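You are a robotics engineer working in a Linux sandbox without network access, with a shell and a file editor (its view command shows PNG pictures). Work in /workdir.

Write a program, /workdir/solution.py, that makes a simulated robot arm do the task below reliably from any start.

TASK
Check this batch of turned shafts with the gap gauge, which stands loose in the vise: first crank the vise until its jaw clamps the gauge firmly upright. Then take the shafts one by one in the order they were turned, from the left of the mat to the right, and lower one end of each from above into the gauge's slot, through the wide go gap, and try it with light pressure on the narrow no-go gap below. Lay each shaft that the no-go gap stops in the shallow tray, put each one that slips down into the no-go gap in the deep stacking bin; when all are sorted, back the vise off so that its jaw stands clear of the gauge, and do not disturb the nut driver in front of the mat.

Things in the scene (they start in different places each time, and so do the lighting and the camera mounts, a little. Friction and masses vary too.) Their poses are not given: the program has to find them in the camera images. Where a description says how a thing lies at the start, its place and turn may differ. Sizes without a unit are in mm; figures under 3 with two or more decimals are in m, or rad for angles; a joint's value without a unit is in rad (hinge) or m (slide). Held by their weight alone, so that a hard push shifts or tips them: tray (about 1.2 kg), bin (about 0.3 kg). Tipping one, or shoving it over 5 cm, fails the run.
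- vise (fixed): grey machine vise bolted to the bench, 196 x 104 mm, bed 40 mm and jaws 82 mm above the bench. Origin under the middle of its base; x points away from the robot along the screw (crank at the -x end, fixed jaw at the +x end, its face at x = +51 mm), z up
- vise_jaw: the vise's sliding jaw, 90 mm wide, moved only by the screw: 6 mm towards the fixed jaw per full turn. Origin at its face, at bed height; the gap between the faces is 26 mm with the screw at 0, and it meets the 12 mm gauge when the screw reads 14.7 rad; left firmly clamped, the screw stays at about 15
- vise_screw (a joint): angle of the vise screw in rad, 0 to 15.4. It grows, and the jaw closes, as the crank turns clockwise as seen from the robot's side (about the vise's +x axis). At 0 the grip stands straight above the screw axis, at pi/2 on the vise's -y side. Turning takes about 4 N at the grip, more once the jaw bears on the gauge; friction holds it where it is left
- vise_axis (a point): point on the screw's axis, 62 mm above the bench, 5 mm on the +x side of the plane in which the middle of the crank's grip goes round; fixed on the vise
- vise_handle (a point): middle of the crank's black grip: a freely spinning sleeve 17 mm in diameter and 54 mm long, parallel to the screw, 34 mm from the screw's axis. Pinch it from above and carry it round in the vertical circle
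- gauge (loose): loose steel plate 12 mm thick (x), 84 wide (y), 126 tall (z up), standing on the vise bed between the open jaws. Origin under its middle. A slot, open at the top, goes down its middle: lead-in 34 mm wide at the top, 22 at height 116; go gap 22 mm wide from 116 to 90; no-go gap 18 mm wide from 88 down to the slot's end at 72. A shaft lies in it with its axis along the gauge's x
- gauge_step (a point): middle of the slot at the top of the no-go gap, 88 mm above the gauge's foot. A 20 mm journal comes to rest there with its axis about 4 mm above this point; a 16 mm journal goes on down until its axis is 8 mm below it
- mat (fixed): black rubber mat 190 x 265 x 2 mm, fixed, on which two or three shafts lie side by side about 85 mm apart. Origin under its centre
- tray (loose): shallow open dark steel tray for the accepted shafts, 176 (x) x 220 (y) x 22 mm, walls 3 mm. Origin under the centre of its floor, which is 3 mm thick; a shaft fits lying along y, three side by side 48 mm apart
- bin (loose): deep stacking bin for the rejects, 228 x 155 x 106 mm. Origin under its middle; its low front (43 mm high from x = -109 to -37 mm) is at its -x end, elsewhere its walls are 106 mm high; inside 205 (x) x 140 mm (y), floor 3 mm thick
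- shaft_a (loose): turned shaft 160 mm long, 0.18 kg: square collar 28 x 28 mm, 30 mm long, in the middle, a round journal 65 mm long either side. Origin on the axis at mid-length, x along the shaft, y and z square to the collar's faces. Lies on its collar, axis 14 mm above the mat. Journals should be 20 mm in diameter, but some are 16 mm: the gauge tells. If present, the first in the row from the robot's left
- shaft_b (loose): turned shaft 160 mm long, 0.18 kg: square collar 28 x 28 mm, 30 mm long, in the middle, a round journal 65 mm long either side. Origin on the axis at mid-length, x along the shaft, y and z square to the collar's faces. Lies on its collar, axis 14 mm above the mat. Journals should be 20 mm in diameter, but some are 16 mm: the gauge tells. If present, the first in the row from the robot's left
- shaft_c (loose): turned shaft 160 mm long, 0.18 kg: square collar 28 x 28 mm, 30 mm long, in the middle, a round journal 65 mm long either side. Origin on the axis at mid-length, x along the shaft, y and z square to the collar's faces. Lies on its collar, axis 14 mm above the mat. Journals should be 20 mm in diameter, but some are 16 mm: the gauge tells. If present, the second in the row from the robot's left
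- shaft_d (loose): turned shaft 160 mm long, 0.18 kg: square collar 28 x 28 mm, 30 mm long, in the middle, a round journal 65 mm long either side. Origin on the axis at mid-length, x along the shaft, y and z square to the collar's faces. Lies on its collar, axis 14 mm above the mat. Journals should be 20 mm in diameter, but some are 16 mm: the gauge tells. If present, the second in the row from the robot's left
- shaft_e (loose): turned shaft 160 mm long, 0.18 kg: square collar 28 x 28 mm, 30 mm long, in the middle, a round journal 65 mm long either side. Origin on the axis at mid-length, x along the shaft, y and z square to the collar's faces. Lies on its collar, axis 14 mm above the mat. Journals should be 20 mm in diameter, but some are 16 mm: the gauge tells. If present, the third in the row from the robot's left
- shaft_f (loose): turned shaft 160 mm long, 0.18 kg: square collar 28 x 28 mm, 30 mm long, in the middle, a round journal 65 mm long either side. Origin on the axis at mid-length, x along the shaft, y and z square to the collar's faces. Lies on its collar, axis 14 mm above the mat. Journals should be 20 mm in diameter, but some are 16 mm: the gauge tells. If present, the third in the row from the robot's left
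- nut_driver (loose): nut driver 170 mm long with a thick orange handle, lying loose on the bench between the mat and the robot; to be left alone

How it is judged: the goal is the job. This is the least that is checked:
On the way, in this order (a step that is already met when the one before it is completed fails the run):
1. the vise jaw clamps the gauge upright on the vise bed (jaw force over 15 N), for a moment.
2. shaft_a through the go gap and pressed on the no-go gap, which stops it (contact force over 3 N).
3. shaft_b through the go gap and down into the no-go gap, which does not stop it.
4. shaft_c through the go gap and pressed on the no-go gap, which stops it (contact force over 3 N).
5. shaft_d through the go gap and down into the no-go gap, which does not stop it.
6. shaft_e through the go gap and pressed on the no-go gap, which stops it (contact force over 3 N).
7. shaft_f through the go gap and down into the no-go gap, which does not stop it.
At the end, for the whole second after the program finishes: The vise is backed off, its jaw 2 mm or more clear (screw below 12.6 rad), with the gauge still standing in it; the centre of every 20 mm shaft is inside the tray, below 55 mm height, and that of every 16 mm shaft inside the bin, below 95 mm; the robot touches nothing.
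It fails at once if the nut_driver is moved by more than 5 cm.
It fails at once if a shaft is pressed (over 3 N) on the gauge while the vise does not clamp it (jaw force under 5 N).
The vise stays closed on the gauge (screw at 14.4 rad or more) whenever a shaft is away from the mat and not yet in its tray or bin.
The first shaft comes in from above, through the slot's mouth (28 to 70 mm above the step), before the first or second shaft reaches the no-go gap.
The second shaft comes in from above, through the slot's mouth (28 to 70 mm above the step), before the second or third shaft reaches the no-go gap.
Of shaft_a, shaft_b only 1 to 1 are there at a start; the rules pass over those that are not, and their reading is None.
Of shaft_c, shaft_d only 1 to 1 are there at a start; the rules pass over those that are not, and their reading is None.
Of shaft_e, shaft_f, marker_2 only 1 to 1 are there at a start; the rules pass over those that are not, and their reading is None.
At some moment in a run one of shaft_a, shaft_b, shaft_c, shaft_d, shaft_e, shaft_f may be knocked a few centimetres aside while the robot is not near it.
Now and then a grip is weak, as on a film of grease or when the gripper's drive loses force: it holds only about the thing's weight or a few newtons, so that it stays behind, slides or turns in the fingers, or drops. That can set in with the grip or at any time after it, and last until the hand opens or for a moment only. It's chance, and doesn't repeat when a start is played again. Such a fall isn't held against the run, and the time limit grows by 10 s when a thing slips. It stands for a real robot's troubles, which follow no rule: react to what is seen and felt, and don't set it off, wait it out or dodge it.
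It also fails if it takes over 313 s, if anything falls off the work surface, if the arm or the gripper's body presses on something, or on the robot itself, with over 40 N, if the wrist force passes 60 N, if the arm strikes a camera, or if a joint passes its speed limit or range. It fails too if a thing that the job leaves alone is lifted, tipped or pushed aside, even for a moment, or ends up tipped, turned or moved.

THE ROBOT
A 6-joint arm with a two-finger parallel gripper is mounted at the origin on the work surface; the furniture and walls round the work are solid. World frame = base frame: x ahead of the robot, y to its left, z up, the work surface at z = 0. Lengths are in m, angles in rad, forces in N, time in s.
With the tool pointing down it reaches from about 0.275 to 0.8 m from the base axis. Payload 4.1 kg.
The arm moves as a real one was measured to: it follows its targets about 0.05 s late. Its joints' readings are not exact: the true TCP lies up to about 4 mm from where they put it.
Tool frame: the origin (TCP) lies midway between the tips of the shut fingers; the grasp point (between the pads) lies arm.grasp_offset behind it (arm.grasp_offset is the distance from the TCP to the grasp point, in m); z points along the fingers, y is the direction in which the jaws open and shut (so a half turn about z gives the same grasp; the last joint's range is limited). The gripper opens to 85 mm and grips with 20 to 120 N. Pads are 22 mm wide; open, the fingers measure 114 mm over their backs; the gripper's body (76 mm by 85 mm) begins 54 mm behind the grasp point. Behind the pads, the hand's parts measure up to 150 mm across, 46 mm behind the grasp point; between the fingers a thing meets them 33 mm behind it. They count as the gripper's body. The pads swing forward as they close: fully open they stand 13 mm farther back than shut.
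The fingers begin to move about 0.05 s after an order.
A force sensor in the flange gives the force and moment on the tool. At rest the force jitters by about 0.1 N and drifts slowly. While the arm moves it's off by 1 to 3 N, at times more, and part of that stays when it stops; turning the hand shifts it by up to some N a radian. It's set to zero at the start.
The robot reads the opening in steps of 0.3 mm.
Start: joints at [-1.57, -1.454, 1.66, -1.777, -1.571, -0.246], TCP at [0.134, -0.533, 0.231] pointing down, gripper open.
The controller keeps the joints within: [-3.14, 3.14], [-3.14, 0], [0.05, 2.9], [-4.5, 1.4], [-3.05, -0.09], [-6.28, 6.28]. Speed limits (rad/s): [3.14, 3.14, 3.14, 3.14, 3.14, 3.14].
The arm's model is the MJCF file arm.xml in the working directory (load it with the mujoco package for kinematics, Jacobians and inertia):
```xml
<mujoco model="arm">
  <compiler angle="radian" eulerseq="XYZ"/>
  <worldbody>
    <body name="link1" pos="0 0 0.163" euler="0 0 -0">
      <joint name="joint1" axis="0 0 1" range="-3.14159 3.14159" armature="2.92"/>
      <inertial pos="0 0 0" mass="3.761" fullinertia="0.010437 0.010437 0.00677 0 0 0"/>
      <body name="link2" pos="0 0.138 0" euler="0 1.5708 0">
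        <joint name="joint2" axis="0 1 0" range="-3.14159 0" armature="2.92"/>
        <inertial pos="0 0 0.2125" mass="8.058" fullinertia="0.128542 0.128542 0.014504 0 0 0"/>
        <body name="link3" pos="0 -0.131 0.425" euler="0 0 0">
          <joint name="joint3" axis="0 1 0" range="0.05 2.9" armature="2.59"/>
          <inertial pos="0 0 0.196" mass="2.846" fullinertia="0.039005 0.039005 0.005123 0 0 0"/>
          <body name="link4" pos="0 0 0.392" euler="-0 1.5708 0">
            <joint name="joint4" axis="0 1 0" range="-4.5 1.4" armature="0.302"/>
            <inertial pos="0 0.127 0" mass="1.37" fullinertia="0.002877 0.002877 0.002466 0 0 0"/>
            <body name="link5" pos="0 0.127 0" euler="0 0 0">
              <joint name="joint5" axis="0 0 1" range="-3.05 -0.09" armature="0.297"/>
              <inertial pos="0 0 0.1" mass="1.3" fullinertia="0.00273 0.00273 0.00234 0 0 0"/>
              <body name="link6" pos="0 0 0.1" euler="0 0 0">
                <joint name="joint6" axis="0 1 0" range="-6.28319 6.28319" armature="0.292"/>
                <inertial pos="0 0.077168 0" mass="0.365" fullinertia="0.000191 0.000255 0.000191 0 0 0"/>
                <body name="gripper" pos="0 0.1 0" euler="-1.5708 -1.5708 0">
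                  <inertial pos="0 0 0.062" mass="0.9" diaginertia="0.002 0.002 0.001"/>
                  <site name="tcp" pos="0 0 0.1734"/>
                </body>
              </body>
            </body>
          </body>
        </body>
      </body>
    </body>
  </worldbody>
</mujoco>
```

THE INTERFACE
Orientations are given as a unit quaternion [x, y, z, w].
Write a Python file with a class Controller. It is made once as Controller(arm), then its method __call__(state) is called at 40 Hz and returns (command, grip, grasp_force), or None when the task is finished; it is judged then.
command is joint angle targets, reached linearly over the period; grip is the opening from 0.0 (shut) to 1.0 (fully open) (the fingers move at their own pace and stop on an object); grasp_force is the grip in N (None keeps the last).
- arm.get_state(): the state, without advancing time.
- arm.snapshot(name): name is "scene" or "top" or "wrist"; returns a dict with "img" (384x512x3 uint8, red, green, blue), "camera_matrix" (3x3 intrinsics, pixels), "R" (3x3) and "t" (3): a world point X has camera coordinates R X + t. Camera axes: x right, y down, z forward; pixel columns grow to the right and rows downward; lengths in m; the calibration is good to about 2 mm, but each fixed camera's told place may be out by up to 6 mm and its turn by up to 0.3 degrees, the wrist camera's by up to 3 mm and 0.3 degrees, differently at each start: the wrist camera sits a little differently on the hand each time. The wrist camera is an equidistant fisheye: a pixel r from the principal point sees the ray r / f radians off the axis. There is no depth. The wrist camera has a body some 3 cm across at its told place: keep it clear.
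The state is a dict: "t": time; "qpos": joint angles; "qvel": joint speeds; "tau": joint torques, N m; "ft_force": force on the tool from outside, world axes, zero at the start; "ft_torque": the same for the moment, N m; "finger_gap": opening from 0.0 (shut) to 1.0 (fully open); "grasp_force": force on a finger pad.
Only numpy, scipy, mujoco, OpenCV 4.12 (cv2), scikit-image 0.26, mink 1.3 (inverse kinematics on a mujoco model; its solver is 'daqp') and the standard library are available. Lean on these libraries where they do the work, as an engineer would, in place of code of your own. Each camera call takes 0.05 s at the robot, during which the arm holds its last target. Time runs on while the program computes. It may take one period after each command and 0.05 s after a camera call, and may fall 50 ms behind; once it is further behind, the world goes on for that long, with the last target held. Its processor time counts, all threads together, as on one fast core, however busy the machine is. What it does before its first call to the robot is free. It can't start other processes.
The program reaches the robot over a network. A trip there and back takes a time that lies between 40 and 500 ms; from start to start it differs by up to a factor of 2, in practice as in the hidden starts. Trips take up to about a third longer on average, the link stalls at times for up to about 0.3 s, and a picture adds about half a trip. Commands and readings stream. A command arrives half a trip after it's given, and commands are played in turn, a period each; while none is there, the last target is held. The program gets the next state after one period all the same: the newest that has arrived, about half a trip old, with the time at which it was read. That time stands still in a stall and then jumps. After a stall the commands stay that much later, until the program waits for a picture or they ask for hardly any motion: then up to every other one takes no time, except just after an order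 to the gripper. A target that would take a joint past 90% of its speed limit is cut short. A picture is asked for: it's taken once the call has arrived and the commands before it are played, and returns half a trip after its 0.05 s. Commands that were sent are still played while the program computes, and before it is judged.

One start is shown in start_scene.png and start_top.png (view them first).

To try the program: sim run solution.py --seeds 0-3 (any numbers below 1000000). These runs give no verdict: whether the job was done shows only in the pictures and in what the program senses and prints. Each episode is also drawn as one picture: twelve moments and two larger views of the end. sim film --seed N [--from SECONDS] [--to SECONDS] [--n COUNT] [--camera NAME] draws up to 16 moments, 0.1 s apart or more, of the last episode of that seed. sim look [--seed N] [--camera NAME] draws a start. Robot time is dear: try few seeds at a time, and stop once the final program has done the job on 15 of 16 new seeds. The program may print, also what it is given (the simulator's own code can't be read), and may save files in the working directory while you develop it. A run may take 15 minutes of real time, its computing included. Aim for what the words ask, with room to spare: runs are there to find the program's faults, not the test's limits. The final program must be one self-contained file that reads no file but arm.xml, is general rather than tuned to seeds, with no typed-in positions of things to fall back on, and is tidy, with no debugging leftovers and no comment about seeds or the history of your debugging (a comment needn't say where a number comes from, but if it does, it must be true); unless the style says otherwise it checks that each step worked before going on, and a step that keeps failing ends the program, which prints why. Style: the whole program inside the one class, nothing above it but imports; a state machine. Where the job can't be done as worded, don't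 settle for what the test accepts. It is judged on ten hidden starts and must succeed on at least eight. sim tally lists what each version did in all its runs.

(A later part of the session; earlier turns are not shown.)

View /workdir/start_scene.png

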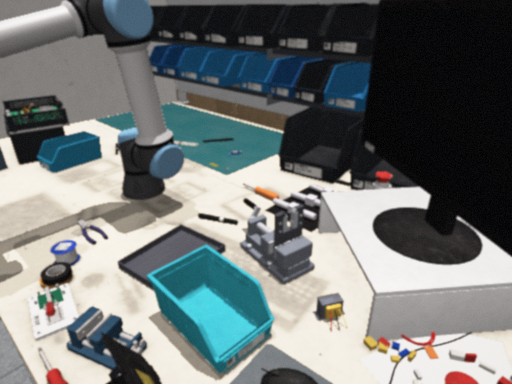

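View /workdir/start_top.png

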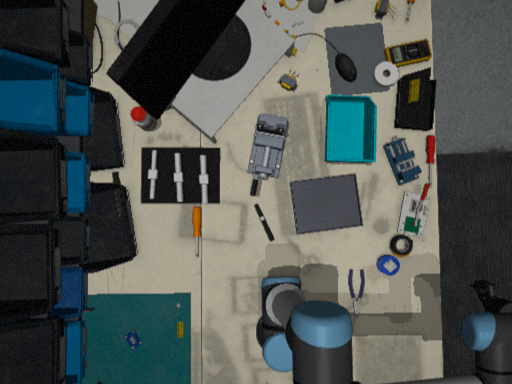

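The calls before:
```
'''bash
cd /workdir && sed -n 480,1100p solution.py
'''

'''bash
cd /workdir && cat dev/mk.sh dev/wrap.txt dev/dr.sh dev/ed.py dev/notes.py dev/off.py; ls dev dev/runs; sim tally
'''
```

```text
        tray, share = self.fit_fixture(views, self.tray_edges, self.tray, 0.016)
        self.note('tray', tray, share)
        if share > 0.4:
            self.tray[[0, 1, 3]] = tray[[0, 1, 3]]
        return views

    def shafts_in_tray(self):
        shafts = self.find_shafts((yield from self.view_tray()), self.tray[:3], 0.11, (0.017,))
        return [s for s in shafts if self.lies_in_tray(s)]

    def view_bin(self):
        views = yield from self.view_around(self.bin[:3], ((-0.06, 0.0),), 0.23)
        pose, share = self.fit_fixture(views, self.bin_edges, self.bin, 0.02)
        self.note('bin', pose, share)
        if share > 0.4:
            self.bin[[0, 1, 3]] = pose[[0, 1, 3]]
        return views[0]

    # ------------------------------------------------------------------ motion

    @staticmethod
    def turn(yaw, pitch=0.0):
        """Rotation by yaw about z, then by pitch about the new y."""
        c, s, cp, sp = np.cos(yaw), np.sin(yaw), np.cos(pitch), np.sin(pitch)
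        return np.array([[c * cp, -s, c * sp], [s * cp, c, s * sp], [-sp, 0.0, cp]])

    def hand(self, attitude):
        """Tool rotation for an attitude. The camera is on the side that yaw points to."""
        c, s = np.cos(attitude[2]), np.sin(attitude[2])
        return self.turn(*attitude[:2]) @ [[1, 0, 0], [0, -c, s], [0, -s, -c]]

    def at(self, pose, *point):
        """World position of a point given in a fixture's frame."""
        return pose[:3] + self.turn(pose[3]) @ point

    def within(self, pose, points):
        """World points in a fixture's frame."""
        return (points - pose[:3]) @ self.turn(pose[3])

    def inside(self, pose, size, point):
        return (np.abs(self.within(pose, point[:3])[:2]) < size / 2).all()

    def gap(self):
        return self.now['finger_gap'] * self.STROKE

    def force(self):
        return self.now['ft_force'] - self.force_zero

    def aim(self, position, attitude=None):
        self.goal = np.array(position, float)
        if attitude is not None:
            self.attitude = attitude
        self.ik_task.set_target(mink.SE3.from_rotation_and_translation(
            mink.SO3.from_matrix(self.hand(self.attitude)), self.goal))
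        for _ in range(2):
            self.ik.integrate_inplace(mink.solve_ik(self.ik, [self.ik_task], 1.0, 'daqp', damping=1e-9), 1.0)

    def move(self, position, attitude=None, speed=0.25):
        """A smooth, straight move at this mean speed or less."""
        start, first = self.goal, self.attitude
        path = position - start
        swing = np.zeros(3) if attitude is None else attitude - first
        length = np.linalg.norm(path)
        seconds = max(length / speed, np.linalg.norm(swing) / 1.1, 2.2 * np.sqrt(length), 0.05)
        for u in np.linspace(0, 1, int(seconds / self.DT) + 2)[1:]:
            u = u * u * (3 - 2 * u)
            self.aim(start + u * path, first + u * swing)
            yield

    def feel(self, position, speed, limit):
        """Creeps to position, never far ahead of the readings; True if stopped by a force over limit."""
        for _ in range(int((4 * np.linalg.norm(position - self.goal) / speed + 3) / self.DT)):
            if np.linalg.norm(self.force()) > limit:
                break
            if np.linalg.norm(position - self.tcp) < 5e-4:
                return False
            rest = position - self.goal
            if np.linalg.norm(self.goal - self.tcp) < 0.2 * speed:
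                self.aim(self.goal + rest * min(1.0, speed * self.DT / (np.linalg.norm(rest) + 1e-9)))
            yield
        self.aim(self.tcp)
        yield from self.settle()
        return True

    def settle(self):
        for _ in range(60):
            yield
            if np.abs(self.now['qpos'] - self.ik.q).max() < 7e-4 and np.abs(self.now['qvel']).max() < 0.02:
                return

    def tare(self):
        yield from self.settle()
        readings = []
        for _ in range(6):
            yield
            readings.append(self.now['ft_force'])
        self.force_zero = np.mean(readings, axis=0)

    def fingers(self, width, force=None):
        """Orders an opening and waits until the fingers have reached it or stopped."""
        self.grip = width / self.STROKE
        self.grip_force = force or self.grip_force
        start, last, still = self.gap(), self.gap(), 0
        for tick in range(120):
            yield
            if self.fresh:
                still = still + 1 if abs(self.gap() - last) < 1e-4 else 0
                last = self.gap()
            if abs(last - width) < 0.001 or (still >= 6 and (abs(last - start) > 0.001 or tick > 40)):
                return

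    # ------------------------------------------------------------------ grasp planning

    def block(self, pose, x0, x1, y0, y1, top):
        """Points on the top and the sides of a block that stands on the bench."""
        xs, ys = (np.linspace(a, b, int((b - a) / 0.006) + 2) for a, b in ((x0, x1), (y0, y1)))
        points = np.stack(np.meshgrid(xs, ys, np.arange(top, 0.004, -0.02), indexing='ij'), axis=-1)
        surface = np.ones(points.shape[:3], bool)
        surface[1:-1, 1:-1, 1:] = False
        return points[surface] @ self.turn(pose[3]).T + pose[:3]

    def shaft_top(self, shaft):
        journals = [(x, shaft[5] * np.cos(a), shaft[5] * np.sin(a))
                    for x in np.linspace(-0.08, 0.08, 41) for a in np.linspace(0, np.pi, 7)]
        collar = [(x, y, 0.014) for x in np.linspace(-0.015, 0.015, 7) for y in np.linspace(-0.014, 0.014, 7)]
        return np.array(journals + collar) @ self.turn(*shaft[3:5]).T + shaft[:3]

    def solids(self):
        """The vise and the walls of the tray and the bin as blocks: (pose, x from, x to, y from, y to, top)."""
        blocks = [(self.vise, *block) for block in self.VISE_BLOCKS]
        x, y = self.TRAY / 2
        blocks += [(self.tray, *wall, 0.022) for wall in (
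            (-x, 0.003 - x, -y, y), (x - 0.003, x, -y, y), (-x, x, -y, 0.003 - y), (-x, x, y - 0.003, y))]
        x, y = self.BIN / 2
        blocks += [(self.bin, *wall, 0.106) for wall in (
            (-x, 0.008 - x, -y, y), (-x, 0.08, -y, 0.008 - y), (-x, 0.08, y - 0.008, y))]
        return blocks

    def is_possible(self, shaft):
        """Whether the shaft stays out of the solids."""
        axis = shaft[:3] + np.linspace(-0.07, 0.07, 29)[:, None] * self.turn(*shaft[3:5])[:, 0]
        buried = np.zeros(len(axis), bool)
        for pose, x0, x1, y0, y1, top in self.solids():
            points = self.within(pose, axis)
            buried |= ((points > np.array([x0, y0, -1]) - 0.004) & (points < np.array([x1, y1, top]) + 0.004)).all(axis=1)
        return buried.mean() < 0.25

    def obstacles(self):
        """Points on all that the hand must miss."""
        tops = [self.block(*solid) for solid in self.solids()]
        tops.append(self.lines(*[(start, end, 50) for start, end in self.FURNITURE_EDGES])[0])
        tops += [self.shaft_top(s) for s in self.waiting + self.in_tray]
        return np.vstack([*tops, self.loose])

    def clearance(self, points, position, attitude, opening):
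        """Least distance from points to the hand and to the space it comes down through."""
        rotation, half = self.hand(attitude), opening / 2
        x, y, z = ((points - position) @ rotation).T
        parts = (   # middle in x, half length in x, half width in y, distance behind the fingertips
            (0.0, 0.011, half + 0.008, 0.0), (0.0, 0.013, half + 0.015, 0.012), (0.0, 0.019, half + 0.022, 0.036),
            (0.0, 0.02, half + 0.033, 0.05), (0.0, 0.02, 0.07, 0.068), (0.0, 0.038, 0.043, 0.072),
            (0.067, 0.018, 0.027, 0.125), (0.0, 0.055, 0.055, 0.17))
        return min(np.maximum(np.maximum(np.abs(x - middle) - length, np.abs(y) - width), z + back).min(initial=1.0)
                   for middle, length, width, back in parts)

    def grasps(self, shaft):
        """Ways to grip a shaft: (cost in metres of room, kind, position, attitude, width)."""
        yaw, pitch = shaft[3], np.clip(shaft[4], -0.6, 0.6)
        if abs(yaw) > np.pi / 2:
            yaw, pitch = yaw - np.copysign(np.pi, yaw), -pitch
        ways = ((0.0, yaw, pitch), (0.0008, yaw - np.copysign(np.pi, yaw), -pitch))
        for cost, *attitude in ways:
            attitude = np.array([*attitude, 0.0])
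            yield cost, 'flats', shaft[:3] + self.HOLD_DEPTH * self.hand(attitude)[:, 2], attitude, 0.028
        for (cost, *attitude), along, roll in itertools.product(
                ways, (0.03, -0.03, 0.045, -0.045, 0.065, -0.065), (0.0, 0.2, -0.2, 0.4, -0.4)):
            attitude = np.array([*attitude, roll])
            position = (shaft[:3] + along * self.turn(*shaft[3:5])[:, 0]
                        + (0.007 - 0.008 * abs(roll)) * self.hand(attitude)[:, 2])
            yield cost + 0.002 + 0.012 * abs(along) + 0.003 * abs(roll), 'journal', position, attitude, 2 * shaft[5]
        if abs(pitch) < 0.15:
            for side, lean in itertools.product((-1, 1), (0.0, 0.2, -0.2, 0.35, -0.35, 0.5, -0.5)):
                attitude = np.array([yaw + side * np.pi / 2, lean, side * pitch])
                position = shaft[:3] - shaft[5] * self.hand(attitude)[:, 2]
                yield 0.003 + 0.002 * abs(lean), 'shoulders', position, attitude, 0.03

    def plan_grasp(self, shaft):
        """The plainest grasp with room round it: (kind, position, attitude, opening)."""
        points = self.obstacles()
        points = points[np.linalg.norm(points[:, :2] - shaft[:2], axis=1) < 0.2]
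        ample, best = 0.004, (-np.inf, None)
        for (cost, kind, position, attitude, width), play in itertools.product(self.grasps(shaft), (0.018, 0.011, 0.006)):
            cost += 0.08 * (0.018 - play) + self.rng.uniform(0, 0.001) * self.failures['pick']
            if ample - cost <= best[0]:
                continue
            opening = width + play
            over_bench = position[2] - self.vise[2] - np.abs(self.hand(attitude)[2, :2]) @ (0.011, opening / 2 + 0.008)
            room = min(self.clearance(points, position, attitude, opening), over_bench, ample)
            if room - cost > best[0]:
                best = (room - cost, room, (kind, position, attitude, opening))
        self.note('grasp', best)
        if best[1] < -0.004:
            raise self.Fault('there is no room for the fingers round the shaft', 'search')
        return best[2]

    def roomiest(self, places, ample):
        """The first (spot, attitude) with ample room for a shaft and the hand, else the best."""
        points = self.obstacles()

        def room(place):
            spot, attitude = place
            x, y, _ = np.abs((points - spot) @ self.turn(attitude[0])).T
            tcp = spot + self.HOLD_DEPTH * self.hand(attitude)[:, 2]
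            return min(np.maximum(x - 0.08, y - 0.014).min(), self.clearance(points, tcp, attitude, 0.037), ample)

        place = max(places, key=room)
        self.note('room', place, room(place))
        return place

    @staticmethod
    def seen_again(known, shafts):
        nearest = min(shafts, key=lambda s: np.linalg.norm(s[:3] - known[:3]), default=known)
        return nearest if np.linalg.norm(nearest[:3] - known[:3]) < 0.065 else known

    def lies_in_tray(self, shaft):
        ends = [shaft[:3] + x * self.turn(*shaft[3:5])[:, 0] for x in (-0.075, 0.075)]
        return shaft[2] < self.tray[2] + 0.049 and all(self.inside(self.tray, self.TRAY, end) for end in ends)

    # ------------------------------------------------------------------ pictures

    def look(self, camera='wrist'):
        yield from self.settle()
        view = dict(self.arm.snapshot(camera), fisheye=camera == 'wrist', tcp=self.tcp, tool=self.tool)
        yield
        return self.prepare(view)

    def prepare(self, view):
        """Adds the camera's centre, the log brightness, and the tint, which shadows hardly change."""
        image = view['img'].astype(np.float32)
        red, green, blue = cv2.split(np.log(cv2.GaussianBlur(image, (0, 0), 1.0) + 20))
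        view['log'] = np.log(cv2.GaussianBlur(image.mean(axis=2), (0, 0), 0.7) + 25)
        view['tint'] = np.dstack([red - blue, 2 * green - red - blue])
        view['shade'] = np.dstack([view['log'], 2 * np.clip(view['tint'], -0.3, 0.3)])
        if self.steel_look is not None:
            view['shade'] = np.dstack([view['shade'], 0.3 * self.steel(view)])
        view['eye'] = -view['R'].T @ view['t']
        if view['fisheye']:
            view['eye'] += view['tool'] @ self.camera_shift
        return view

    @staticmethod
    def project(view, points):
        ray = (points - view['eye']) @ view['R'].T
        if view['fisheye']:
            off = np.hypot(ray[..., 0], ray[..., 1]) + 1e-12
            scale = np.arctan2(off, ray[..., 2]) / off
        else:
            scale = 1 / ray[..., 2]
        matrix = view['camera_matrix']
        return ray[..., :2] * scale[..., None] * matrix[0, 0] + matrix[:2, 2]

    @staticmethod
    def sample(image, pixels):
        flat = pixels.reshape(-1, pixels.shape[-2], 2).astype(np.float32)
        values = cv2.remap(image, flat, None, cv2.INTER_LINEAR, borderMode=cv2.BORDER_REPLICATE)
        return values.reshape(pixels.shape[:-1] + image.shape[2:])

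    @staticmethod
    def unhidden(pixels):
        """Which pixels of a wrist picture are in the frame and not covered by the open hand."""
        column, row = pixels[..., 0], pixels[..., 1]
        return (column > 3) & (column < 508) & (row > 3) & (row < np.where(np.abs(column - 272) < 72, 300, 230))

    def plan(self, view, image, centre, yaw, half_size, cell):
        """The image laid flat on the level plane through centre, rows along yaw; and its cells' places."""
        u, v = (np.arange(-half, half, cell) for half in half_size)
        axes = self.turn(yaw)
        points = centre + u[:, None, None] * axes[:, 0] + v[None, :, None] * axes[:, 1]
        return self.sample(image, self.project(view, points)), points

    @staticmethod
    def box(image, cell, x0, x1, y0, y1):
        """Mean of a plan over a rectangle placed relative to each of its cells."""
        width, height = max(round((y1 - y0) / cell), 1), max(round((x1 - x0) / cell), 1)
        offset = np.float32([[1, 0, round(y0 / cell) + width // 2], [0, 1, round(x0 / cell) + height // 2]])
        return cv2.warpAffine(cv2.blur(image, (width, height)), offset, image.shape[::-1],
                              flags=cv2.WARP_INVERSE_MAP | cv2.INTER_NEAREST)

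    # ------------------------------------------------------------------ fitting models to edges

    @staticmethod
    def lines(*segments):
        """Points and tangents along segments given as (start, end, count)."""
        starts, ends, counts = (np.array(column) for column in zip(*segments))
        spans = np.repeat(ends - starts, counts, axis=0)
        steps = np.concatenate([np.arange(count) / (count - 1) for count in counts])
        return (np.repeat(starts, counts, axis=0) + steps[:, None] * spans,
< truncated lines 298-369 >
...(0.003, 0.003, 0.002, 0.03))

    def vise_edges(self, eye):
        """Tops of the jaws, the end block and the base, and the flanks of the screw."""
        segments = [((0.091, -0.04, 0.081), (0.091, 0.04, 0.081), 24)]
        segments += [((x, -0.022, 0.0773), (x, 0.022, 0.0773), 14) for x in (-0.0755, -0.0946)]
        for s in (-1, 1):
            segments += [((0.062, s * 0.0453, 0.081), (0.087, s * 0.0453, 0.081), 10),
                         ((0.001, s * 0.0453, 0.081), (0.022, s * 0.0453, 0.081), 10),
                         ((-0.078, s * 0.028, 0.0773), (-0.092, s * 0.028, 0.0773), 6),
                         ((-0.094, s * 0.052, 0.0138), (-0.07, s * 0.052, 0.0138), 6),
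                         ((-0.05, s * 0.052, 0.0138), (-0.025, s * 0.052, 0.0138), 6),
                         ((-0.098, s * 0.04, 0.0138), (-0.098, s * 0.049, 0.0138), 4)]
        return self.lines(*segments, *self.flanks(eye, (0, self.CRANK_Z), 0.0078, [(-0.068, -0.02, 14)]))

    def tray_edges(self, _eye):
        x, y = self.TRAY / 2
        return self.lines(*[((s * x, -0.1, 0.022), (s * x, 0.1, 0.022), 25) for s in (-1, 1)],
                          *[((-0.08, s * y, 0.022), (0.08, s * y, 0.022), 25) for s in (-1, 1)])

    def bin_edges(self, _eye):
        """The high part of the rim. The bin's frame here has its x towards the low front."""
        x, y = self.BIN / 2
        return self.lines(((-x, -0.07, 0.106), (-x, 0.07, 0.106), 25),
                          *[((-0.105, s * y, 0.106), (0.03, s * y, 0.106), 25) for s in (-1, 1)])

    def shaft_edges(self, shaft, view, journals=(-1, 1)):
        rotation, radius = self.turn(*shaft[3:5]), shaft[5]
        eye = (view['eye'] - shaft[:3]) @ rotation
        segments = self.flanks(eye, np.zeros(2), radius, [(s * 0.024, s * 0.076, 14) for s in journals])
        sight = radius * eye[1:] / np.linalg.norm(eye[1:])
        across = 0.35 * sight[::-1] * [-1, 1]
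        for s in journals:
            segments.append(((s * 0.08, *(0.96 * sight - across)), (s * 0.08, *(0.96 * sight + across)), 6))
        for s in (-1, 1):
            segments += [((s * 0.015, -0.011, 0.014), (s * 0.015, 0.011, 0.014), 6),
                         ((-0.012, s * 0.014, 0.014), (0.012, s * 0.014, 0.014), 6)]
        points, tangents = self.lines(*segments)
        return points @ rotation.T + shaft[:3], tangents @ rotation.T

    # ------------------------------------------------------------------ finding things

    def find_layout(self, top):
        """Rough poses of the bin, the mat, the tray and the vise in the top camera's picture."""
        cell, found = 0.003, []

        def teal_block(plan):
            return (2.5 * self.box(plan, cell, -0.107, 0.107, -0.077, 0.077)
                    - 1.5 * self.box(plan, cell, -0.13, 0.13, -0.1, 0.1))

        def dark_rectangle(size):
            def score(plan):
                dx, dy = (np.clip(8 * slope, -1, 1) for slope in np.gradient(plan))
                x, y = size / 2
                sides = [self.box(dx, cell, x, x, -y, y), -self.box(dx, cell, -x, -x, -y, y),
                         self.box(dy, cell, -x, x, y, y), -self.box(dy, cell, -x, x, -y, -y)]
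                return (np.mean(sides, axis=0) + np.min(sides, axis=0)) / 2
            return score

        def vise_pattern(plan):
            """A bluish body with the dark gauge and the light screw on it."""
            pattern = np.zeros((81, 45, 2), np.float32)
            for x0, x1, half, shade in ((-0.098, 0.094, 0.049, -0.4), (0.032, 0.056, 0.043, -1.2),
                                        (-0.11, -0.01, 0.007, 0.0)):
                rows, columns = slice(40 + round(x0 / cell), 40 + round(x1 / cell)), round(half / cell)
                pattern[rows, 22 - columns:23 + columns] = (shade, 1)
            score = 0
            for channel, coarse in ((0, 5), (1, 15)):
                seen, wanted = (cv2.GaussianBlur(a, (0, 0), 1) - cv2.GaussianBlur(a, (0, 0), coarse)
                                for a in (plan[..., channel], pattern[..., channel]))
                score += cv2.matchTemplate(np.pad(seen, ((40, 40), (22, 22))), wanted, cv2.TM_CCOEFF_NORMED) / 2
            return score

        def locate(name, image, height, scorer, right=-1.0, left=1.0):
            best = (0.35, None)
            for yaw in np.radians(np.arange(-39, 40, 3)):
                plan, points = self.plan(top, image, np.array([0.5, 0, height]), yaw, (0.42, 0.6), cell)
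                x, y = points[..., 0], points[..., 1]
                allowed = (np.abs(np.hypot(x, y) - 0.54) < 0.25) & (x > 0.2) & (y > right) & (y < left)
                for pose, size in zip(found, (self.BIN, self.MAT, self.TRAY)):
                    allowed &= (np.abs(self.within(pose, points))[..., :2] > size / 2 + 0.04).any(axis=2)
                score = np.where(allowed, scorer(plan), -1)
                peak = np.unravel_index(score.argmax(), score.shape)
                if score[peak] > best[0]:
                    best = (score[peak], np.array([x[peak], y[peak], 0, yaw]))
            if best[1] is None:
                raise self.Fault(f'the top camera does not show the {name}')
            found.append(best[1])

        red, green, blue = cv2.split(top['img'].astype(np.float32))
        log = np.log((red + green + blue) / 3 + 10)
        bluish = np.log((blue + 20) / (red + 20))
        bluish = np.minimum(bluish, np.median(bluish[log > np.median(log)]) + 0.25)
        locate('bin', np.clip((green - red) / (green + 20), 0, 1), 0.09, teal_block)
        locate('mat', log, 0.0, dark_rectangle(self.MAT))
        locate('tray', log, 0.02, dark_rectangle(self.TRAY))
        locate('vise', np.dstack([log, bluish]), 0.06, vise_pattern, *sorted((found[0][1], found[1][1])))
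        self.note('layout', *found)
        return found

    def calibrate(self, views):
        """Finds how the wrist camera sits on the hand from the outline of the open finger pads."""
        self.camera_shift = np.zeros(3)
        mean = self.prepare(dict(views[0], img=np.mean([view['img'] for view in views], axis=0)))
        segments, tip = [], -0.0175
        for s in (-1, 1):
            segments += [((0.011, s * y, tip - 0.002), (0.011, s * y, tip - 0.031), 16) for y in (0.0448, 0.0501)]
            segments += [((0.011, s * 0.0458, tip), (0.011, s * 0.0491, tip), 8),
                         ((0.008, s * 0.0425, tip), (-0.009, s * 0.0425, tip), 10),
                         ((-0.011, s * 0.0425, tip - 0.002), (-0.011, s * 0.0425, tip - 0.014), 8)]
        points, tangents = self.lines(*segments)

        def pads(shift, view):
            return (points - shift) @ view['tool'].T + view['tcp'], tangents @ view['tool'].T

        steps = np.arange(-0.0045, 0.0046, 0.0005)
        shifts = np.array([(x, y, z) for x in steps for y in steps for z in steps[::2]])
        guess = shifts[self.edge_strength(mean, *pads(shifts[:, None], mean), 1.0).argmax()]
        shift, share = self.fit([mean], pads, guess, [0.002] * 3, (2, 2), hand_hides=False)
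        self.note('camera', shift, share)
        if share < 0.45:
            raise self.Fault('the wrist camera does not see the finger pads')
        self.camera_shift = shift
        for view in views:
            self.prepare(view)

    def crank_point(self, angle):
        """(y, z) of the grip in the vise's frame."""
        return np.array([-self.CRANK_R * np.sin(angle), self.CRANK_Z + self.CRANK_R * np.cos(angle)])

    def find_screw(self, views):
        """The screw's angle: the black grip gives it within a turn, the sliding jaw gives the turn."""
        def darkness(angle):
            axis = np.array([self.at(self.vise, x, *self.crank_point(angle)) for x in np.linspace(-0.17, -0.128, 12)])
            score = 0
            for view in views:
                across = np.cross(axis[-1] - axis[0], view['eye'] - axis[0])
                across /= np.linalg.norm(across)
                shade = [self.sample(view['log'], self.project(view, axis + d * across)).mean()
                         for d in (-0.011, -0.006, 0.006, 0.011)]
                score += min(shade[0] - shade[1], 0.7) + min(shade[3] - shade[2], 0.7)
            return score

        def grip(params, view):
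            return self.placed(self.vise, lambda eye: self.lines(
                *self.flanks(eye, self.crank_point(params[0]), 0.0084, [(-0.163, -0.135, 14)])), view)

        def jaw_back(params, view):
            x = params[0] * self.JAW_PER_RAD - 0.0144
            return self.placed(self.vise, lambda eye: self.lines(((x, -0.04, 0.081), (x, 0.04, 0.081), 30)), view)

        (angle,), share = self.fit(views, grip, [max(np.arange(0, 2 * np.pi, 0.04), key=darkness)], [0.1])
        by_jaw = max(np.arange(-2, 17.5, 0.25),
                     key=lambda a: sum(self.edge_strength(view, *jaw_back([a], view), 0.7) for view in views))
        (by_jaw,), _ = self.fit(views, jaw_back, [by_jaw], [2.0], (2, 2))
        angle += 2 * np.pi * round((by_jaw - angle) / (2 * np.pi))
        self.note('screw', angle, by_jaw, share)
        if share < 0.45 or abs(angle - by_jaw) > 2.3:
            raise self.Fault('the crank and the jaw cannot be made out')
        return angle

    def find_gauge(self, view, around, slack):
        """Sideways place in the vise of the upright gauge, from its top; and the share of edges found."""
        def top(_eye, y, dx):
            segments = []
            for s in (-1, 1):
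                segments += [((0.0405 + dx, y + s * 0.0418, z), (0.0495 + dx, y + s * 0.0418, z), 10)]
                segments += [((x + dx, y + s * 0.024, z), (x + dx, y + s * 0.04, z), 6) for x in (0.039, 0.051)]
            return self.lines(*segments)

        def edges(params, view):
            return self.placed(self.vise, top, view, *params)

        z = self.GAUGE_TOP
        guess = max(itertools.product(np.arange(around - slack, around + slack, 0.0004), (0.0, -0.0015, -0.003)),
                    key=lambda params: self.edge_strength(view, *edges(params, view), 1.0))
        (y, dx), share = self.fit([view], edges, guess, (0.002, 0.001), (2, 2))
        self.note('gauge', y, dx, share)
        return y, share

    def learn_steel(self, view):
        """Learns the shafts' tint in this light: they are the light, colourless things on the mat."""
        plan, _ = self.plan(view, np.dstack([view['log'], view['tint']]), self.mat[:3] + 0.01 * self.UP,
                            self.mat[3], self.MAT / 2 - 0.02, 0.001)
        mat = np.percentile(plan[..., 0], 40)
        light = (plan[..., 0] > mat + 0.35) & (np.abs(plan[..., 1]) < 0.3)
        tints = plan[cv2.erode(light.astype(np.uint8), np.ones((5, 5))) > 0][:, 1:]
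        if len(tints) < 500:
            raise self.Fault('no shafts are seen on the mat')
        tints = tints[np.linalg.norm(tints - np.median(tints, axis=0), axis=1) < 0.09]
        self.steel_look = (tints.mean(axis=0), np.linalg.inv(np.cov(tints.T) + 0.014 ** 2 * np.eye(2)), mat)

    def steel(self, view):
        """From 0 to 1, how much each pixel looks like a shaft."""
        mean, precision, mat = self.steel_look
        off = view['tint'] - mean
        distance = ((off @ precision) * off).sum(axis=2)
        return (np.exp(-(distance / 7) ** 2) * np.clip((view['log'] - mat - 0.15) / 0.2, 0, 1)).astype(np.float32)

    def evidence(self, view):
        """The steel that stands out from its surroundings; the vise or the tray may have much the same tint."""
        steel = self.steel(view)
        light = steel * view['img'].mean(axis=2)
        excess = (light - cv2.medianBlur(light.astype(np.uint8), 91)) / (0.45 * light + 1)
        unhidden = self.unhidden(np.dstack(np.meshgrid(range(512), range(384))))
        return np.where(unhidden, steel * np.clip(excess, 0, 1), 0.2).astype(np.float32)

    def steel_in_bin(self, view):
        """How much of the bin's floor is covered, in shafts."""
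        plan, _ = self.plan(view, view['tint'][..., 0].copy(), self.bin[:3] + 0.02 * self.UP, self.bin[3],
                            (0.095, 0.06), 0.001)
        self.note('cover', (plan > -0.25).sum() / 2900)
        return (plan > -0.25).sum() / 2900

    def find_loose(self, view):
        """Points on top of the blue marker, if it lies on the mat, and of the nut driver's orange handle."""
        plan, points = self.plan(view, view['tint'], self.mat[:3] + 0.012 * self.UP, self.mat[3], (0.28, 0.2), 0.003)
        seen = self.unhidden(self.project(view, points))
        on_mat = (np.abs(self.within(self.mat, points)[..., :2]) < self.MAT / 2 + 0.01).all(axis=2)
        return (points[seen & on_mat & (plan[..., 0] < -0.5)] + 0.008 * self.UP,
                points[seen & (plan[..., 0] > 0.7)] + 0.018 * self.UP)

    def find_shafts(self, views, centre, radius, heights, least=0.35):
        """All shafts within radius of centre; heights are the levels at which they are first looked for."""
        maps = [self.evidence(view) for view in views]
        cell, starts = 0.003, []
        for (view, steel), height, yaw in itertools.product(
                zip(views[:2], maps), heights, np.arange(-np.pi / 2, np.pi / 2, 0.12)):
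            plan, points = self.plan(view, steel, centre + height * self.UP, yaw, (radius + 0.06,) * 2, cell)
            parts = [self.box(plan, cell, x, x + 0.051, -0.006, 0.006) - self.box(plan, cell, x, x + 0.051, y, y + 0.006)
                     for x in (-0.072, 0.021) for y in (-0.018, 0.012)]
            score = (2 * np.mean(parts, axis=0) + np.min(parts, axis=0)
                     + self.box(plan, cell, -0.015, 0.015, -0.015, 0.015)) / 4
            peaks = ((score == cv2.dilate(score, np.ones((7, 7)))) & (score > 0.3)
                     & (np.linalg.norm(points[..., :2] - centre[:2], axis=2) < radius))
            starts += [(value, np.array([*point, yaw, 0.0])) for value, point in zip(score[peaks], points[peaks])]

        shafts = []
        rough = [self.settle_shaft(views, maps, start) for start in self.distinct(starts, 0.012)[:16]]
        for pose in self.distinct([item for item in rough if item[0] > 0.25], 0.014):
            shaft, share = self.fit_shaft(views, (*pose, 0.009))
            score = self.shaft_scores(views, maps, shaft[None])[0]
            self.note('  shaft', self.is_possible(shaft), shaft, score, share)
            if share > 0.55 and score > least and 0.0065 < shaft[5] < 0.0115 and self.is_possible(shaft):
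                shafts.append((score + share, shaft))
        return self.distinct(shafts, 0.014)

    def distinct(self, scored, distance):
        """The poses of (score, pose) pairs, best first, without those whose middle lies on a better one."""
        kept = []
        for _, pose in sorted(scored, key=lambda item: -item[0]):
            offsets = [np.abs((pose[:3] - other[:3]) @ self.turn(*other[3:5])) for other in kept]
            if not any(x < 0.1 and np.hypot(y, z) < distance for x, y, z in offsets):
```

```text
#!/bin/bash
cd /workdir; (cat solution.py dev/wrap.txt; [ -n "$2" ] && cat $2; echo "NAME='$1'; VERBOSE=${V:-1}") > dev/run_$1.py; python -m py_compile dev/run_$1.py


import pickle, os
Base = Controller
class Controller(Base):
    def __init__(s, arm):
        Base.__init__(s, arm); s.nv=0; s.log=[]; s.tag=''; np.set_printoptions(precision=4,suppress=True,linewidth=200)
        n=0
        while os.path.exists('/workdir/dev/runs/%s_%d.pkl'%(NAME,n)): n+=1
        s.f=open('/workdir/dev/runs/%s_%d.pkl'%(NAME,n),'wb'); print('LOG %s_%d'%(NAME,n))
    def put(s,k,x): pickle.dump((k,x),s.f); s.f.flush()
    def note(s,*a):
        t='%6.1f [%d] '%(s.now['t'],s.nv-1)+' '.join(str(round(float(x),4) if isinstance(x,(float,np.floating)) else x) for x in a)
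        s.put('notes',t)
        if VERBOSE: print(t)
    def say(s,text):
        s.put('notes','%6.1f [%d] == %s'%(s.now['t'],s.nv-1,text)); Base.say(s,text)
    def look(s,camera='wrist'):
        v=yield from Base.look(s,camera); s.nv+=1
        s.put('views',dict({k:v[k] for k in ('img','R','t','camera_matrix','fisheye','tcp','tool')},time=s.now['t'],gap=s.gap(),tag=s.tag))
        s.put('attrs',{k:v for k,v in s.__dict__.items() if isinstance(v,(np.ndarray,float,int)) or k in ("steel_look","waiting","in_tray")}); return v
    def __call__(s,st): return s.call0(st)
    def call0(s,st):
        try: r=Base.__call__(s,st)
        except Exception:
            import traceback; print(traceback.format_exc()); r=None
        s.log.append((s.tag or getattr(s,'state',''),st['t'],*s.tcp,*s.goal,*(st['ft_force']-s.force_zero),*st['ft_torque'],st['finger_gap']*85,st['grasp_force']))
        if r is None or len(s.log)>=10: s.put('log',s.log); s.log=[]
        return r
cd /workdir; V=0 dev/mk.sh $1 dev/drop.txt; echo "DROPS=$3" >> dev/run_$1.py; sim run dev/run_$1.py --seeds $2
s=open('solution.py').read()
def rep(a,b,n=1):
    global s
    assert s.count(a)>=1,a
    assert n==0 or s.count(a)==n,(a,s.count(a))
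    s=s.replace(a,b)
def between(a,b,new):
    global s
    i=s.index(a);j=s.index(b,i);s=s[:i]+new+s[j:]
def save(): open('solution.py','w').write(s)
from off import *
for n in sys.argv[1:]:
    print('##',n)
    for t in raw(n)['notes']:
        if '  shaft ' not in t or os.environ.get('ALL'): print(t.replace('np.float64','').replace('array',''))
import sys,os,pickle,numpy as np,cv2,time
sys.path.insert(0,'/workdir');os.chdir('/workdir')
from solution import Controller
np.set_printoptions(precision=4,suppress=True,linewidth=200)
def make():
    c=Controller(None);c.note=lambda *a:print(*a);c.now={'t':0};return c
def raw(n):
    d=dict(views=[],log=[],notes=[],attrs=[]);f=open('dev/runs/%s.pkl'%n,'rb')
    while 1:
        try: r=pickle.load(f)
        except Exception: break
        if isinstance(r,dict): r['attrs']=[r['attrs']];return r
        d[r[0]].append(r[1])
    d['log']=sum(d['log'],[]);return d
def load(n):
    d=raw(n);c=make();c.__dict__.update(d['attrs'][-1]);return c,[c.prepare(v) for v in d['views']],d
def sheet(c,V,idx,cols=4,sc=1,f='dev/m.png'):
    ims=[]
    for i in idx:
        im=draw(c,V[i],sc=sc);cv2.putText(im,'%d %s %.1f'%(i,V[i].get('tag'),V[i]['time']),(5,im.shape[0]-10),0,.6,(0,255,255),2);ims.append(im)
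    grid(ims,cols,f)
def draw(c,v,Ps=(),sc=2):
    im=cv2.resize(v['img'][...,::-1].astype('u1'),None,fx=sc,fy=sc,interpolation=cv2.INTER_CUBIC)
    for P in Ps:
        for u in c.project(v,P): cv2.circle(im,tuple(int(round(a)) for a in (u+.5)*sc-.5),1,(0,0,255),-1)
    return im
def grid(ims,cols,f='dev/m.png'):
    ims=list(ims)
    while len(ims)%cols: ims.append(ims[0]*0)
    cv2.imwrite(f,np.vstack([np.hstack(ims[i:i+cols]) for i in range(0,len(ims),cols)]))
dev:
__pycache__
a.py
b.py
base.txt
dr.sh
drop.txt
dump.py
e2.txt
e3.txt
ed.py
geo.py
lg.py
m.png
m2.png
mk.sh
mont.py
notes.py
o1
o2
off.py
p0.pkl
p0.py
p1.pkl
p1.py
run_d1.py
run_d2.py
run_d3.py
run_e2.py
run_e3.py
run_r1.py
runs
s_00.png
s_01.png
s_02.png
s_03.png
s_04.png
s_05.png
s_06.png
s_07.png
s_08.png
s_09.png
s_10.png
s_11.png
s_12.png
s_13.png
s_14.png
s_15.png
s_16.png
s_17.png
tops
v1.py
wrap.txt
x.py

dev/runs:
d1_0.pkl
d2_0.pkl
d2_1.pkl
d3_0.pkl
e2_0.pkl
e2_1.pkl
e3_0.pkl
e3_1.pkl
r1_0.pkl
r1_1.pkl
version 1, dev/p0.py: 1 runs, on seeds 1; peak wrist force 0 N, highest fall 0 mm, largest shift of a thing to be left alone 0 mm
version 2, dev/p1.py: 1 runs, on seeds 1; peak wrist force 4 N, highest fall 0 mm, largest shift of a thing to be left alone 0 mm
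version 3, dev/run_e2.py: 2 runs, on seeds 20-21; peak wrist force 32 N, highest fall 0 mm, largest shift of a thing to be left alone 0 mm
version 4, dev/run_e3.py: 2 runs, on seeds 8,20; peak wrist force 60 N, highest fall 0 mm, largest shift of a thing to be left alone 0 mm
version 5, dev/run_e3.py: 2 runs, on seeds 5,20; peak wrist force 0 N, highest fall 0 mm, largest shift of a thing to be left alone 0 mm
version 6, dev/run_e3.py: 2 runs, on seeds 5,20; peak wrist force 33 N, highest fall 148 mm, largest shift of a thing to be left alone 0 mm
version 7, dev/run_r1.py: 2 runs, on seeds 5,8; peak wrist force 36 N, highest fall 5 mm, largest shift of a thing to be left alone 0 mm
version 8, dev/run_d2.py: 1 runs, on seeds 6; peak wrist force 42 N, highest fall 0 mm, largest shift of a thing to be left alone 0 mm
version 9, dev/run_d1.py: 1 runs, on seeds 0; peak wrist force 36 N, highest fall 120 mm, largest shift of a thing to be left alone 0 mm
version 10, dev/run_d2.py: 1 runs, on seeds 6; peak wrist force 37 N, highest fall 116 mm, largest shift of a thing to be left alone 5 mm
version 11, dev/run_d3.py: 1 runs, on seeds 17; peak wrist force 43 N, highest fall 64 mm, largest shift of a thing to be left alone 1 mm
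The program as it stands hasn't run.
```

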